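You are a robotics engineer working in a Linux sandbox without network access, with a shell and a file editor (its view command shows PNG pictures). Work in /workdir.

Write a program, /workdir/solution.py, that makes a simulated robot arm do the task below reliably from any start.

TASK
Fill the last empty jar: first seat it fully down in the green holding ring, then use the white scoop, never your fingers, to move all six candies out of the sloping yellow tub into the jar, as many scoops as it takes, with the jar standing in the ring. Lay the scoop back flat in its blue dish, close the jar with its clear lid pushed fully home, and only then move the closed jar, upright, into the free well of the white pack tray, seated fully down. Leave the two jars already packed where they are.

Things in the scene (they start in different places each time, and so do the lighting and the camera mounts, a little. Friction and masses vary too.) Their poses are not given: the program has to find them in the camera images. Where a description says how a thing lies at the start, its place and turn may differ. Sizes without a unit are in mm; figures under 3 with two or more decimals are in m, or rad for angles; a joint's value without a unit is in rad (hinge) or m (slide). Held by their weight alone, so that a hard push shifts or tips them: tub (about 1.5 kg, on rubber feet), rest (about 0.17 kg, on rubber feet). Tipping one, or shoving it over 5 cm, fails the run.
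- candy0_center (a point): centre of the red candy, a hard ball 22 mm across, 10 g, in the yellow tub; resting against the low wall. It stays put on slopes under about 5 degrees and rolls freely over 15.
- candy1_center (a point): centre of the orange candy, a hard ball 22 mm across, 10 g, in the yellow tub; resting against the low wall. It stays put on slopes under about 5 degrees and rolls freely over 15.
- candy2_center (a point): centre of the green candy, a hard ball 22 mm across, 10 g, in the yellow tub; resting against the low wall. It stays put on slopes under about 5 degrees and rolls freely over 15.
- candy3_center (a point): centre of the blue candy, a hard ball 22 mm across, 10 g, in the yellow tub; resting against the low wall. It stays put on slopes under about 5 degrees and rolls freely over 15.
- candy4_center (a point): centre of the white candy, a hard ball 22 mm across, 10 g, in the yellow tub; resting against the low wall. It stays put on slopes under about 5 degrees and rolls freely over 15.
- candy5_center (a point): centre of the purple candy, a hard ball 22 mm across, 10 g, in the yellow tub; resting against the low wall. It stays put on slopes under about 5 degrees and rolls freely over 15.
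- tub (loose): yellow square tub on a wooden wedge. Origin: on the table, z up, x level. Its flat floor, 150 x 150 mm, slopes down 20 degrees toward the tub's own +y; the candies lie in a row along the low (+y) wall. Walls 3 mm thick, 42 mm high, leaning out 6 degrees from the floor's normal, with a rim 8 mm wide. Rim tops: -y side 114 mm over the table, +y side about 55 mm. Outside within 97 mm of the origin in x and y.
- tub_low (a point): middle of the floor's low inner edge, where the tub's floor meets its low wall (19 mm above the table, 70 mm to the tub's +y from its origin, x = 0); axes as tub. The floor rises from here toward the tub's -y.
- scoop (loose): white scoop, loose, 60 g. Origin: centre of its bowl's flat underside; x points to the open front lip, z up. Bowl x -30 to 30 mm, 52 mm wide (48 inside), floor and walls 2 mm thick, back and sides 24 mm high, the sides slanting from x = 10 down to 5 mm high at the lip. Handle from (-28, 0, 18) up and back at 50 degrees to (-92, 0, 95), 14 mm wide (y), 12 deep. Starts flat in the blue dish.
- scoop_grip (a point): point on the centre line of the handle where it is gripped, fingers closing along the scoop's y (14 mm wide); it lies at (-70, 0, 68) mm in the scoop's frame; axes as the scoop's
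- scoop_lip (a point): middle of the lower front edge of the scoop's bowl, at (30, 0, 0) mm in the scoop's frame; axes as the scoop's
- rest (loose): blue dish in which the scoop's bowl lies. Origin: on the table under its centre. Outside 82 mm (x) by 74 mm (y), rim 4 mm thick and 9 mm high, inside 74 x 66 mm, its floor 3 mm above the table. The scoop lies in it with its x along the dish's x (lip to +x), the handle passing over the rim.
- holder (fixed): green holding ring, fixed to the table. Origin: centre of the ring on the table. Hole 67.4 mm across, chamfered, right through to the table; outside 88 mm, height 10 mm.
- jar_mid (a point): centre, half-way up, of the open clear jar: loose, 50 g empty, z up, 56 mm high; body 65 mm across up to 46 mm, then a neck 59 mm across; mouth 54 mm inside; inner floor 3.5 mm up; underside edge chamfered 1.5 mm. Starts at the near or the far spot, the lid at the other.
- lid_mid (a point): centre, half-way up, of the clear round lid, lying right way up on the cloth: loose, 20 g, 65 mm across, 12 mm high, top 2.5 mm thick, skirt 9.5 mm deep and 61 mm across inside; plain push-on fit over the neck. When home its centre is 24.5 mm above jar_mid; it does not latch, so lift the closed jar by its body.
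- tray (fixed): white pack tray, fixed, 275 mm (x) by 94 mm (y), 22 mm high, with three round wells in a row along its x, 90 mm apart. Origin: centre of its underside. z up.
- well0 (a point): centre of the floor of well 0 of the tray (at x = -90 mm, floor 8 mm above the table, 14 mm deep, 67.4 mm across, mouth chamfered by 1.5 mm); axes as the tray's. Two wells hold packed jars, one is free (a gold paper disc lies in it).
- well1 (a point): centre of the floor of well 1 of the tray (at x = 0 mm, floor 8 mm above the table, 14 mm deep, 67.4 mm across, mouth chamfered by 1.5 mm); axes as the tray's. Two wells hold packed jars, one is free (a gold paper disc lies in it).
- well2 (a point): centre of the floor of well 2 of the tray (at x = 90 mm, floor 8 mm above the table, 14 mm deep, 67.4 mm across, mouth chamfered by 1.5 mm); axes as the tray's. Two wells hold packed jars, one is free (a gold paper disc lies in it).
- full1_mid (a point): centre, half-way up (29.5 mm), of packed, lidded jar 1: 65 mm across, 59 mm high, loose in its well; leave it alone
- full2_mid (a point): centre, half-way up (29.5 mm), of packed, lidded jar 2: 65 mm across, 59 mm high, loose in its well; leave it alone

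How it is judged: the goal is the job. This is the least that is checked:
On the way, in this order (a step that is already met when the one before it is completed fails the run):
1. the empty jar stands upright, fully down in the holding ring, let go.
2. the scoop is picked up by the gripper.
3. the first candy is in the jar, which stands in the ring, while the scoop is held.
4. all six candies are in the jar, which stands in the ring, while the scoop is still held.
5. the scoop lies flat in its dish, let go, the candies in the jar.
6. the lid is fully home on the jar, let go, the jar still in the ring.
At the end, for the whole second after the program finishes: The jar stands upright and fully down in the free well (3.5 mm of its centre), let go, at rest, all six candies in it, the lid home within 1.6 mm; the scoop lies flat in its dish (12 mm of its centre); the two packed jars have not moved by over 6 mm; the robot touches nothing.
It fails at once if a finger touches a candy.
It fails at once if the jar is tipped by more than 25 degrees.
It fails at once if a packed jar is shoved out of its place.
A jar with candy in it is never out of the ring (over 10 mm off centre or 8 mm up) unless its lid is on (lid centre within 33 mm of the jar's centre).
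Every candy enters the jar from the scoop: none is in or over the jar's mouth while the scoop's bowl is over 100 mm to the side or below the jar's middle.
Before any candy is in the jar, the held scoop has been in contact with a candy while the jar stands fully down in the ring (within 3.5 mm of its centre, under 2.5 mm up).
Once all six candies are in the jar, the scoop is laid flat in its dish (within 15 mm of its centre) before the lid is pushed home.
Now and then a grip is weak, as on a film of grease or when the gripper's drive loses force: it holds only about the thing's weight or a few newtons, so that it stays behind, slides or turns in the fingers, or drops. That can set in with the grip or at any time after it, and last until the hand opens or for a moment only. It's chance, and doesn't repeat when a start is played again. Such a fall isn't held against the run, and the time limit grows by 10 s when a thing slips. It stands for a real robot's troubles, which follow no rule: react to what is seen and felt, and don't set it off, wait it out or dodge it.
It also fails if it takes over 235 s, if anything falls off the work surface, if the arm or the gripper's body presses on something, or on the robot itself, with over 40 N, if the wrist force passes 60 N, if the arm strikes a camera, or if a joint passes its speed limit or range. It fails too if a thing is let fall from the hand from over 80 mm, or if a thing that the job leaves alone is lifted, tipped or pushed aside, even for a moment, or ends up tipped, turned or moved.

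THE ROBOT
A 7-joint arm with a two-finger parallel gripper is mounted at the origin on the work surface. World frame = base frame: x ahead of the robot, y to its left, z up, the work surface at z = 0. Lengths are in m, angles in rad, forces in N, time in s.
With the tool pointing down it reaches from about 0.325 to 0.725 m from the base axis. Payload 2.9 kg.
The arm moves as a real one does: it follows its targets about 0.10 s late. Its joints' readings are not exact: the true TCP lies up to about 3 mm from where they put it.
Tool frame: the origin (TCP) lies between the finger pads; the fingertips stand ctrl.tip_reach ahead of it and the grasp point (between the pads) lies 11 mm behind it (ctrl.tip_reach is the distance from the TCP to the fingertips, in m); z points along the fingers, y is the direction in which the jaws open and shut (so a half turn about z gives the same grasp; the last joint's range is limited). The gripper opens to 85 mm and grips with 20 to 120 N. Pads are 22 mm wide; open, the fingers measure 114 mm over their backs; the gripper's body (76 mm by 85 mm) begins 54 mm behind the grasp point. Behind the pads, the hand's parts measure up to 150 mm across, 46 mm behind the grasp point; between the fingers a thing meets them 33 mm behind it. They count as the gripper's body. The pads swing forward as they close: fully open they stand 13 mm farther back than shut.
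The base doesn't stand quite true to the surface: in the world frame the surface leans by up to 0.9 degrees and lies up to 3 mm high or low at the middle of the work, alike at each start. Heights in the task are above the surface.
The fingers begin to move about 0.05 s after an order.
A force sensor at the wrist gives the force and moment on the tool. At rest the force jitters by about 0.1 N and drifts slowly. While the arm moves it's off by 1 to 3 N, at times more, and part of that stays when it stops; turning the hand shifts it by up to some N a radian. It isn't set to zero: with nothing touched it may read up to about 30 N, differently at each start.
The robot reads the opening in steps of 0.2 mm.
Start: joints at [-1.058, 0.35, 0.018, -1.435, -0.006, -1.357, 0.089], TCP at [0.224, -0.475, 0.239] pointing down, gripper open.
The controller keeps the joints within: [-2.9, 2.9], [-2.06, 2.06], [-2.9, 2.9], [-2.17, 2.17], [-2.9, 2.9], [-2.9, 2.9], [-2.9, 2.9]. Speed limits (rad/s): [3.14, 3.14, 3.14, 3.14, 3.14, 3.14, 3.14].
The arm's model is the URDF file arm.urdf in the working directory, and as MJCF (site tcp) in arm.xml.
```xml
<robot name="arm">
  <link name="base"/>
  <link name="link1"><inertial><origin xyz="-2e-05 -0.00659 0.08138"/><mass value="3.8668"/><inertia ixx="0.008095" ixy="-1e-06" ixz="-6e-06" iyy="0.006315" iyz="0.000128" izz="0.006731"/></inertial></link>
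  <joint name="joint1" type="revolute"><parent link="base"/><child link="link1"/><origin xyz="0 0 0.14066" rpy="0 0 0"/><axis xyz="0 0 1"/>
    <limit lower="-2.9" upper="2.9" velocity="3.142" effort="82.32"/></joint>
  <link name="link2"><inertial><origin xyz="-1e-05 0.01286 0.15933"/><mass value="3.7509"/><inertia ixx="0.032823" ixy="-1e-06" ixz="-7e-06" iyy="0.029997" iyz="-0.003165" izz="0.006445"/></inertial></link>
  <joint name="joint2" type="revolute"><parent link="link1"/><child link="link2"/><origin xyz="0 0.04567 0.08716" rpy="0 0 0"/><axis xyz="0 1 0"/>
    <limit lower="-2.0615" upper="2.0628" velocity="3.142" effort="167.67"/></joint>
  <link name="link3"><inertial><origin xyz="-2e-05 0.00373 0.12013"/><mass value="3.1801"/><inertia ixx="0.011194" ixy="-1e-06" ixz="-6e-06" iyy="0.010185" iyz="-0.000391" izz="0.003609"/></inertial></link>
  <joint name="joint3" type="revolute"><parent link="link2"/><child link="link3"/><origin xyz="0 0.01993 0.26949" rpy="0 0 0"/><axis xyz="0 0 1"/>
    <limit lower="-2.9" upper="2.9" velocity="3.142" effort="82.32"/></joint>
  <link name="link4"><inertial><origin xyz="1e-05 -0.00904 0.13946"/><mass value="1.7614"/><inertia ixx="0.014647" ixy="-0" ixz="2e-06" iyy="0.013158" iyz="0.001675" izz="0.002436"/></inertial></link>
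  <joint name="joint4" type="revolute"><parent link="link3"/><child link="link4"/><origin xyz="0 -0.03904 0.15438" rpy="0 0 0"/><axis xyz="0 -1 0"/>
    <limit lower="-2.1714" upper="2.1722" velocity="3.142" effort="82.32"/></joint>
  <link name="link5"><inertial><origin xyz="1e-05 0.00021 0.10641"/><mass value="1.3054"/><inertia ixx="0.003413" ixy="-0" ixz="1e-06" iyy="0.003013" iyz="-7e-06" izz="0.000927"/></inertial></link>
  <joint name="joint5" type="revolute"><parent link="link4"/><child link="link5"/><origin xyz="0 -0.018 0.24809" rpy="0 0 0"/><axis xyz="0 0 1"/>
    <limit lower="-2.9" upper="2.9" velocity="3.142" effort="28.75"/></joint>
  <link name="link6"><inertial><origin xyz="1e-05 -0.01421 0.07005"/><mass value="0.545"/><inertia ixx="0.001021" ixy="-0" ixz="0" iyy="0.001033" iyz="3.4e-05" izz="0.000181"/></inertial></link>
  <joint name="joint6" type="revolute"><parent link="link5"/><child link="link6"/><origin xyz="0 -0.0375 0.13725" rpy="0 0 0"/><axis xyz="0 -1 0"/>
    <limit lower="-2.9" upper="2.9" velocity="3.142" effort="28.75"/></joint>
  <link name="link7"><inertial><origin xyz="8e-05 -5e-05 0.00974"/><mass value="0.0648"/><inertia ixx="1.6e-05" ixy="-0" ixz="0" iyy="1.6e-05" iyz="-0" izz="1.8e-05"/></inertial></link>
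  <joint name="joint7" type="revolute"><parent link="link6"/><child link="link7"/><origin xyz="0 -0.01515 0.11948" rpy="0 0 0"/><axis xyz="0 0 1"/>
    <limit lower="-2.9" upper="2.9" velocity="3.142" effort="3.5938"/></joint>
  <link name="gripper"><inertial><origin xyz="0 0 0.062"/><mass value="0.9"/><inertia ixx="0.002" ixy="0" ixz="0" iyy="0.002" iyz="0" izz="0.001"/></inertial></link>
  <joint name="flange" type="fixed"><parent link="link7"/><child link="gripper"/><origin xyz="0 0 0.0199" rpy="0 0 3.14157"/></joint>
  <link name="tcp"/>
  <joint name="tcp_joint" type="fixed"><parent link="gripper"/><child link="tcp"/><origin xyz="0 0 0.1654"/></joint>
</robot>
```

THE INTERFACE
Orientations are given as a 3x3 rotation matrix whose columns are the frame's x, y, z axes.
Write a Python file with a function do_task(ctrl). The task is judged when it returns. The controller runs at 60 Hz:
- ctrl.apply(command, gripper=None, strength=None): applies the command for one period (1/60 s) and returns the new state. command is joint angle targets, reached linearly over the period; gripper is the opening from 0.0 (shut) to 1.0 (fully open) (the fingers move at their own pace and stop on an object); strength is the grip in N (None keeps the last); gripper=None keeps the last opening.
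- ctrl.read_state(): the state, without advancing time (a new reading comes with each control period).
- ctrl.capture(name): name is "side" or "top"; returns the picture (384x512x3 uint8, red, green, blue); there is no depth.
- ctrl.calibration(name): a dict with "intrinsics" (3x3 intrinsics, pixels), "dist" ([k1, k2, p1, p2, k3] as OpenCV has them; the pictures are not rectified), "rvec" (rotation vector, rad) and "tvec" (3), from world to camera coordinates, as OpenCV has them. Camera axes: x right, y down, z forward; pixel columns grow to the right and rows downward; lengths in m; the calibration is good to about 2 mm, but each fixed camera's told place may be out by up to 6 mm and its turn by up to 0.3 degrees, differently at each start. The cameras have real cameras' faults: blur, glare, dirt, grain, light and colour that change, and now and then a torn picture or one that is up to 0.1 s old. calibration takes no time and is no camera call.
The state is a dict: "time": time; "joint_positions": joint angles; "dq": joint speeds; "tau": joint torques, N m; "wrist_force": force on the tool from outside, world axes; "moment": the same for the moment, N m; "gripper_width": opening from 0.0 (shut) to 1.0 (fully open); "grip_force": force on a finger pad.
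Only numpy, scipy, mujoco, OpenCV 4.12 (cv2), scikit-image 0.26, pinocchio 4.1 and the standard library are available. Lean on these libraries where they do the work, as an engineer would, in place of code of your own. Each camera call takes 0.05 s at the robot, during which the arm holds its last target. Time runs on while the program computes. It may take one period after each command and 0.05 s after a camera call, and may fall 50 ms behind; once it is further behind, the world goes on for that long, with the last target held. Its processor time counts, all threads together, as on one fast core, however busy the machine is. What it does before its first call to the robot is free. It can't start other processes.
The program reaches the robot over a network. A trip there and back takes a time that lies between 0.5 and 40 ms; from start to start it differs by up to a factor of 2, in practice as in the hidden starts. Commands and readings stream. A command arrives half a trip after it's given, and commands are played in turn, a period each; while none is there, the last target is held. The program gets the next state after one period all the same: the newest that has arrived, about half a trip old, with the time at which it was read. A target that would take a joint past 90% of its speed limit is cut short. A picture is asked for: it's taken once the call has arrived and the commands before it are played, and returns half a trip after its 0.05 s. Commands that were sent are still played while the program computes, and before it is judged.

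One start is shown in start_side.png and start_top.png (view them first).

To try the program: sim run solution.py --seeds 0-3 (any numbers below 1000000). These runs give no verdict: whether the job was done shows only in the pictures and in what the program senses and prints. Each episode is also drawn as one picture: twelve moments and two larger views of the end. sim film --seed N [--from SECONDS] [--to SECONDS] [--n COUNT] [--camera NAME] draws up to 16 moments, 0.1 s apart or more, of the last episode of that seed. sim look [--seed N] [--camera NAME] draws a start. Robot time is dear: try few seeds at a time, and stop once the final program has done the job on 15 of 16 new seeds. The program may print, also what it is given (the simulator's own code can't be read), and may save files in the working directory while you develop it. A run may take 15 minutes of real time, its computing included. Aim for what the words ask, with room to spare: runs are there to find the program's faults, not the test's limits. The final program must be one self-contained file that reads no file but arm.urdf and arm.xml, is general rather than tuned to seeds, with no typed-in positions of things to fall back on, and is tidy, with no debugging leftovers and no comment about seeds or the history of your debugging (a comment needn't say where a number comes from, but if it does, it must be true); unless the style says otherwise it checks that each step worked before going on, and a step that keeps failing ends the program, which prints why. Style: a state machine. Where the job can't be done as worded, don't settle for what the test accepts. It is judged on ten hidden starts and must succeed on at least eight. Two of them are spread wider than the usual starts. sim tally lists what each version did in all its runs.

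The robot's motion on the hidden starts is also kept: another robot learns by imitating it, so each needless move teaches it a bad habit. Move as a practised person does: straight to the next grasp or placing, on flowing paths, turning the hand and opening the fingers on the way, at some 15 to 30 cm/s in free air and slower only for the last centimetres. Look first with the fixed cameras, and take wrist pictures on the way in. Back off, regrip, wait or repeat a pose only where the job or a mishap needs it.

View /workdir/start_side.png

View /workdir/start_top.png

```bash
cd /workdir; ls -la; cat arm.xml; sim --help; sim run --help; sim film --help; sim look --help; nproc; free -g
```

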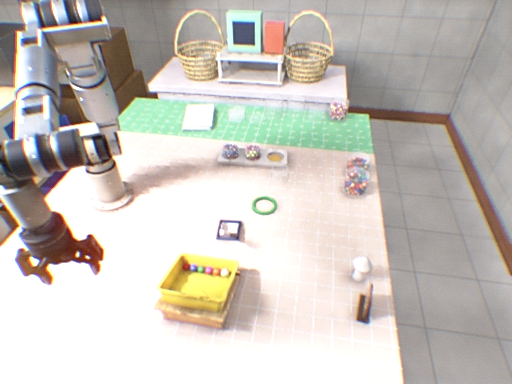

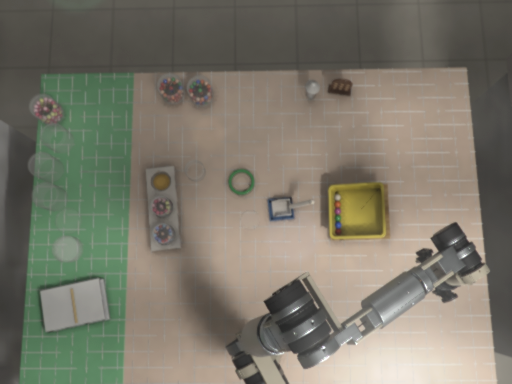

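```text
total 468
drwxr-xr-x  3 agent agent   4096 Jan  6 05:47 .
drwxr-xr-x 23 root  root    4096 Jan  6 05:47 ..
-rw-r--r--  1 agent agent   3473 Jan  1  1970 arm.urdf
-rw-r--r--  1 agent agent   2418 Jan  1  1970 arm.xml
drwxr-xr-x  2 agent agent   4096 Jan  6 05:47 pics
-rw-r--r--  1 agent agent 250434 Jan  1  1970 start_side.png
-rw-r--r--  1 agent agent 200783 Jan  1  1970 start_top.png
<mujoco model="arm">
  <compiler angle="radian" eulerseq="XYZ"/>
  <worldbody>
    <body name="link1" pos="0 0 0.14066" euler="0 0 0">
      <joint name="joint1" axis="0 0 1" range="-2.9 2.9" armature="0.444"/>
      <inertial pos="-2e-05 -0.00659 0.08138" mass="3.8668" fullinertia="0.008095 0.006315 0.006731 -1e-06 -6e-06 0.000128"/>
      <body name="link2" pos="0 0.04567 0.08716" euler="0 0 0">
        <joint name="joint2" axis="0 1 0" range="-2.0615 2.0628" armature="0.883"/>
        <inertial pos="-1e-05 0.01286 0.15933" mass="3.7509" fullinertia="0.032823 0.029997 0.006445 -1e-06 -7e-06 -0.003165"/>
        <body name="link3" pos="0 0.01993 0.26949" euler="0 0 0">
          <joint name="joint3" axis="0 0 1" range="-2.9 2.9" armature="0.227"/>
          <inertial pos="-2e-05 0.00373 0.12013" mass="3.1801" fullinertia="0.011194 0.010185 0.003609 -1e-06 -6e-06 -0.000391"/>
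          <body name="link4" pos="0 -0.03904 0.15438" euler="0 0 0">
            <joint name="joint4" axis="0 -1 0" range="-2.1714 2.1722" armature="0.268"/>
            <inertial pos="1e-05 -0.00904 0.13946" mass="1.7614" fullinertia="0.014647 0.013158 0.002436 -0 2e-06 0.001675"/>
            <body name="link5" pos="0 -0.018 0.24809" euler="0 0 0">
              <joint name="joint5" axis="0 0 1" range="-2.9 2.9" armature="0.0389"/>
              <inertial pos="1e-05 0.00021 0.10641" mass="1.3054" fullinertia="0.003413 0.003013 0.000927 -0 1e-06 -7e-06"/>
              <body name="link6" pos="0 -0.0375 0.13725" euler="0 0 0">
                <joint name="joint6" axis="0 -1 0" range="-2.9 2.9" armature="0.0378"/>
                <inertial pos="1e-05 -0.01421 0.07005" mass="0.545" fullinertia="0.001021 0.001033 0.000181 -0 0 3.4e-05"/>
                <body name="link7" pos="0 -0.01515 0.11948" euler="0 0 0">
                  <joint name="joint7" axis="0 0 1" range="-2.9 2.9" armature="0.00314"/>
                  <inertial pos="8e-05 -5e-05 0.00974" mass="0.0648" fullinertia="1.6e-05 1.6e-05 1.8e-05 -0 0 -0"/>
                  <body name="gripper" pos="0 0 0.0199" euler="0 0 3.14157">
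                    <inertial pos="0 0 0.062" mass="0.9" diaginertia="0.002 0.002 0.001"/>
                    <site name="tcp" pos="0 0 0.1654"/>
                  </body>
                </body>
              </body>
            </body>
          </body>
        </body>
      </body>
    </body>
  </worldbody>
</mujoco>usage: sim [-h] {run,look,film,tally} ...

positional arguments:
  {run,look,film,tally}

options:
  -h, --help            show this help message and exit
usage: sim run [-h] [--seeds SEEDS] [--film] program

positional arguments:
  program

options:
  -h, --help     show this help message and exit
  --seeds SEEDS
  --film
usage: sim film [-h] [--seed SEED] [--from START] [--to STOP] [--n N]
                [--camera CAMERA]

options:
  -h, --help       show this help message and exit
  --seed SEED
  --from START
  --to STOP
  --n N
  --camera CAMERA
usage: sim look [-h] [--seed SEED] [--camera CAMERA]

options:
  -h, --help       show this help message and exit
  --seed SEED
  --camera CAMERA
4
               total        used        free      shared  buff/cache   available
Mem:               7           0           7           0           0           7
Swap:              0           0           0
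```

```bash
cd /workdir; mkdir -p data; cat > grab.py <<'E'
import numpy as np, pickle, time, os, glob
def do_task(ctrl):
    d={'cal':{n:ctrl.calibration(n) for n in ('side','top')},'side':[],'top':[]}
    s=ctrl.read_state()
    print(s, ctrl.tip_reach, [a for a in dir(ctrl) if not a.startswith('_')])
    for i in range(8):
        for n in ('side','top'):
            d[n].append(ctrl.capture(n))
    print(ctrl.read_state()['time'])
    print(d['cal'])
    f='data/g_%d.pkl'%(time.time()*1000)
    print(f)
    pickle.dump(d,open(f,'wb'))
E
time sim run grab.py --seeds 0-1; ls data pics; sim tally
```

```bash
cd /workdir; time sim look --seed 2; sim look --seed 2 --camera foo; ls -la pics
```

```text
seed 0: ran (2.43 s)
  peaks (forces smoothed over 0.04 s; joint_speed as a share of its limit): {'wrist_N': 0.85, 'joint_speed': 0.0}
  printed:
    {'time': 0.0, 'joint_positions': array([-1.06225044e+00,  3.54905672e-01,  2.23103530e-02, -1.44142461e+00,
           -9.65823496e-04, -1.35564357e+00,  9.11440583e-02]), 'dq': array([-0.01972765, -0.00310424, -0.00403129,  0.00433472,  0.00115156,
            0.00712906,  0.00087823]), 'tau': array([ 1.32040734e-02, -2.35076109e+01, -9.26690225e-01,  1.22746330e+01,
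           -1.16169420e+00, -1.03686103e-01,  6.88648272e-02]), 'wrist_force': array([  3.16828156,   6.07631497, -10.17699016]), 'moment': array([ 0.18569795, -0.0129566 ,  0.04877394]), 'grip_force': 0.0, 'gripper_width': 0.9998009367681499} 0.008 ['IKError', 'apply', 'calibration', 'capture', 'read_state', 'tip_reach']
    1.125
    {'side': {'intrinsics': array([[348.048,   0.   , 253.94 ],
           [  0.   , 347.568, 191.628],
           [  0.   ,   0.   ,   1.   ]]), 'dist': array([-0.05533,  0.06123, -0.00026,  0.00124, -0.02078]), 'rvec': array([ 2.32359884,  0.22748555, -0.12787353]), 'tvec': array([-0.48934997, -0.02002647,  1.29425842])}, 'top': {'intrinsics': array([[488.384     ,   0.        , 255.15866667],
           [  0.        , 488.16      , 190.46533333],
           [  0.        ,   0.        ,   1.        ]]), 'dist': array([0., 0., 0., 0., 0.]), 'rvec': array([ 2.15001727, -2.12457952,  0.19252564]), 'tvec': array([-0.01803432,  0.50661819,  1.53962289])}}
    data/g_1799214644919.pkl
seed 1: ran (2.44 s)
  peaks (forces smoothed over 0.04 s; joint_speed as a share of its limit): {'wrist_N': 0.85, 'joint_speed': 0.0}
  printed:
    {'time': 0.0, 'joint_positions': array([-1.06224386e+00,  3.54911704e-01,  2.23011742e-02, -1.44143116e+00,
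           -9.63964244e-04, -1.35562616e+00,  9.11310491e-02]), 'dq': array([-0.01915432, -0.00164821,  0.00344882,  0.00772647,  0.00164371,
            0.00415306,  0.00200147]), 'tau': array([ 2.32473659e-02, -2.34328792e+01, -8.90764004e-01,  1.23635926e+01,
           -1.09512421e+00, -7.49839197e-02,  6.76947308e-02]), 'wrist_force': array([ 0.90123858, -5.80208431, -2.62452697]), 'moment': array([ 0.01457129, -0.00381197,  0.00211788]), 'grip_force': 0.0, 'gripper_width': 0.9998009367681499} 0.008 ['IKError', 'apply', 'calibration', 'capture', 'read_state', 'tip_reach']
    1.1333
    {'side': {'intrinsics': array([[348.048,   0.   , 253.94 ],
           [  0.   , 347.568, 191.628],
           [  0.   ,   0.   ,   1.   ]]), 'dist': array([-0.05533,  0.06123, -0.00026,  0.00124, -0.02078]), 'rvec': array([ 2.30091421,  0.27198972, -0.14380935]), 'tvec': array([-0.4717356 , -0.01803206,  1.30842673])}, 'top': {'intrinsics': array([[488.384     ,   0.        , 255.15866667],
           [  0.        , 488.16      , 190.46533333],
           [  0.        ,   0.        ,   1.        ]]), 'dist': array([0., 0., 0., 0., 0.]), 'rvec': array([ 2.16080695, -2.12460705,  0.21696523]), 'tvec': array([-0.0268097 ,  0.50970544,  1.5194295 ])}}
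    data/g_1799214644817.pkl
2 run
data:
g_1799214644817.pkl
g_1799214644919.pkl

pics:
version 1, grab.py: 2 runs, on seeds 0-1; peak wrist force 1 N, highest fall 0 mm, largest shift of a thing to be left alone 0 mm
The program as it stands hasn't run.

real	0m14.173s
user	0m0.023s
sys	0m0.019s
```

```text
picture: /workdir/pics/look_1.png
total 288
drwxr-xr-x 2 agent agent   4096 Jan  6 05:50 .
drwxr-xr-x 4 agent agent   4096 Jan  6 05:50 ..
-rw-r--r-- 1 agent agent 285466 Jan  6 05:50 look_1.png

real	0m4.964s
user	0m0.035s
sys	0m0.008s
refused: cameras: side, top
```

```bash
cd /workdir; cat > v.py <<'E'
import pickle,sys,cv2,numpy as np,glob
fs=sorted(glob.glob('data/g_*.pkl'))
for i,f in enumerate(fs):
    d=pickle.load(open(f,'rb'))
    for n,(x0,y0,x1,y1) in (('top',(130,130,410,280)),('side',(140,120,340,335))):
        m=np.mean(d[n],0)[y0:y1,x0:x1]
        m=cv2.resize(m,None,fx=5,fy=5,interpolation=cv2.INTER_CUBIC)
        cv2.imwrite(f'pics/z{i}_{n}.png',m[...,::-1].clip(0,255).astype(np.uint8))
        c=d['cal'][n];R=cv2.Rodrigues(c['rvec'])[0];print(n,-R.T@c['tvec'],[x.mean().round(1) for x in d[n]], np.std(d[n],0).mean())
E
python3 v.py
```

View /workdir/pics/look_1.png

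View /workdir/pics/z0_top.png

View /workdir/pics/z0_side.png

```text
top [0.23860352 0.02270615 1.58484611] [np.float64(90.9), np.float64(90.9), np.float64(90.9), np.float64(90.9), np.float64(90.9), np.float64(90.9), np.float64(90.9), np.float64(90.9)] 0.3941805437216153
side [ 0.70775155 -0.83077415  0.86240489] [np.float64(174.0), np.float64(173.5), np.float64(172.6), np.float64(171.6), np.float64(177.2), np.float64(171.9), np.float64(173.1), np.float64(174.2)] 3.6047111400721286
top [0.23941768 0.00220863 1.6031532 ] [np.float64(100.1), np.float64(100.1), np.float64(100.0), np.float64(100.1), np.float64(100.1), np.float64(100.1), np.float64(100.1), np.float64(100.1)] 0.34352465873546295
side [ 0.69131384 -0.8281674   0.86671404] [np.float64(131.6), np.float64(133.7), np.float64(133.0), np.float64(133.0), np.float64(132.0), np.float64(133.0), np.float64(133.0), np.float64(135.1)] 1.4233094809694664
```

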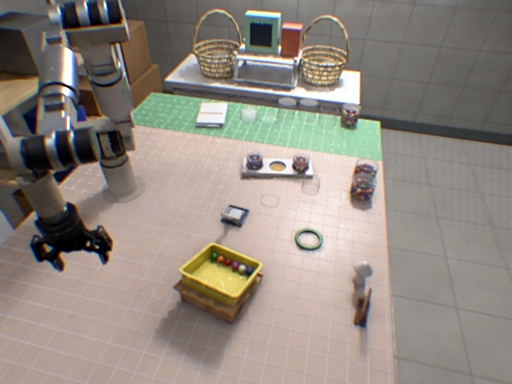

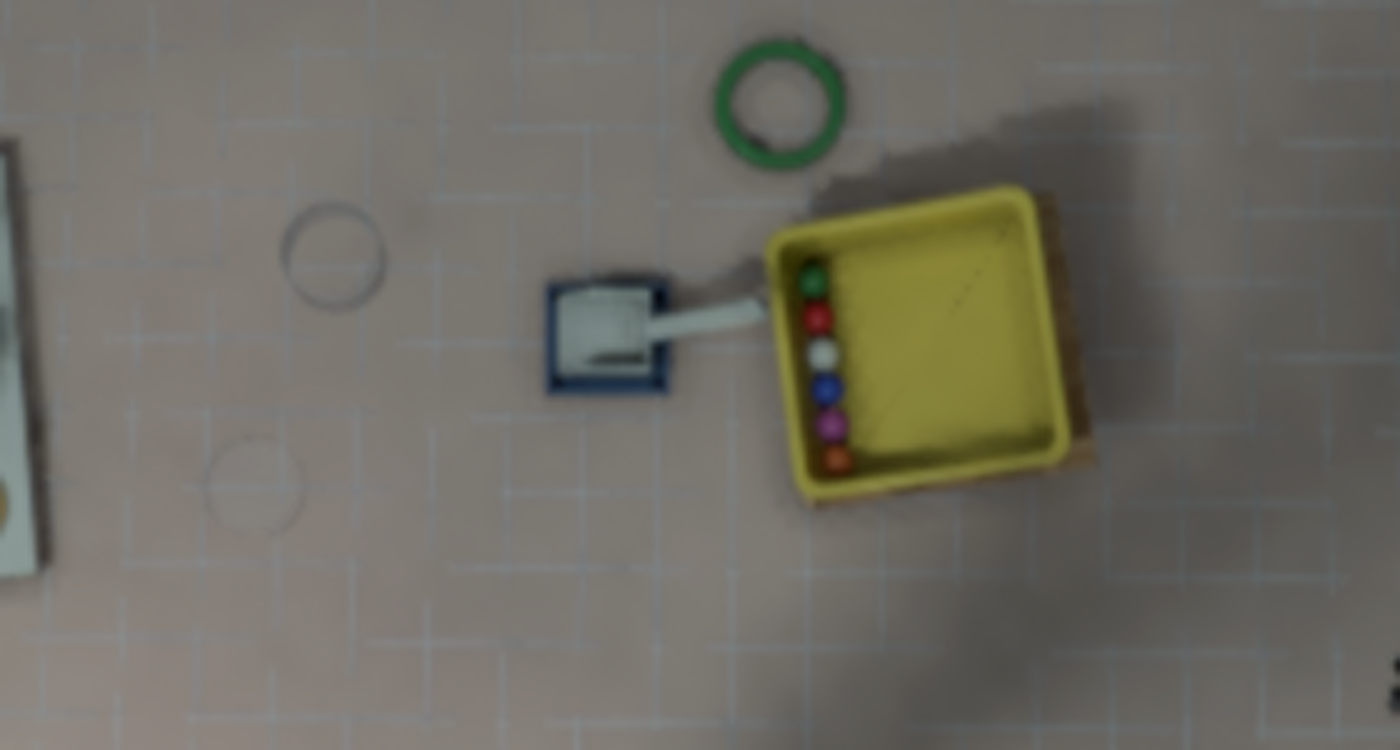

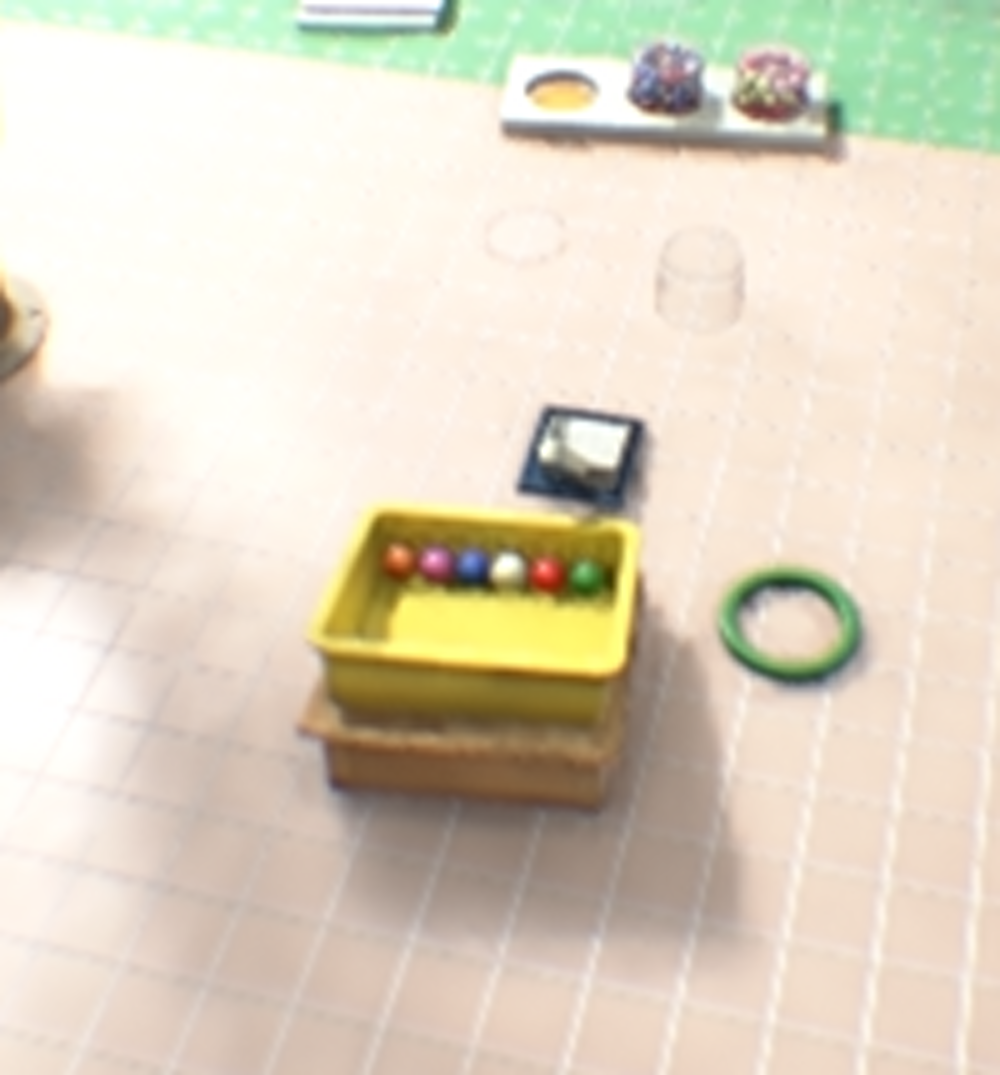

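```bash
cd /workdir; ls data; mv data/g_1799214644919.pkl data/s0.pkl; mv data/g_1799214644817.pkl data/s1.pkl
cat > grab.py <<'E'
import numpy as np, pickle, time, os, glob
def do_task(ctrl):
    d={'cal':{n:ctrl.calibration(n) for n in ('side','top')},'side':[],'top':[]}
    for i in range(4):
        for n in ('side','top'):
            d[n].append(ctrl.capture(n))
    f='data/g_%d.pkl'%(abs(d['cal']['top']['tvec'][0])*1e9)
    print(f)
    pickle.dump(d,open(f,'wb'))
E
cat > ren.py <<'E'
import sys,re,os
pre=sys.argv[1]
seed=None
for l in sys.stdin:
    m=re.match(r'seed (\d+)',l)
    if m: seed=m.group(1)
    m=re.search(r'data/g_\d+\.pkl',l)
    if m and os.path.exists(m.group(0)): os.replace(m.group(0),f'data/{pre}{seed}.pkl'); continue
    print(l,end='')
E
time sim run grab.py --seeds 2-23 | python3 ren.py s | tail -5; ls data
cat > v.py <<'E'
import pickle,sys,cv2,numpy as np,glob
for n,(x0,y0,x1,y1) in (('top',(110,100,430,290)),('side',(120,120,390,345))):
  for k in range(2):
    ims=[]
    for i in range(12*k,12*k+12):
        d=pickle.load(open(f'data/s{i}.pkl','rb'))
        m=np.mean(d[n],0)[y0:y1,x0:x1]
        m=cv2.resize(m,None,fx=2,fy=2,interpolation=cv2.INTER_CUBIC)[...,::-1].clip(0,255).astype(np.uint8).copy()
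        cv2.putText(m,str(i),(5,20),0,.7,(0,0,255),2);ims.append(m)
    cv2.imwrite(f'pics/all_{n}{k}.png',np.vstack([np.hstack(ims[j:j+3]) for j in range(0,12,3)]))
E
python3 v.py
```

View /workdir/pics/all_top0.png

View /workdir/pics/all_top1.png

View /workdir/pics/all_side0.png

```text
g_1799214644817.pkl
g_1799214644919.pkl
  printed:
seed 23: ran (1.85 s)
  peaks (forces smoothed over 0.04 s; joint_speed as a share of its limit): {'wrist_N': 0.85, 'joint_speed': 0.0}
  printed:
22 run
s0.pkl
s1.pkl
s10.pkl
s11.pkl
s12.pkl
s13.pkl
s14.pkl
s15.pkl
s16.pkl
s17.pkl
s18.pkl
s19.pkl
s2.pkl
s20.pkl
s21.pkl
s22.pkl
s23.pkl
s3.pkl
s4.pkl
s5.pkl
s6.pkl
s7.pkl
s8.pkl
s9.pkl

real	1m13.628s
user	0m0.055s
sys	0m0.019s
```

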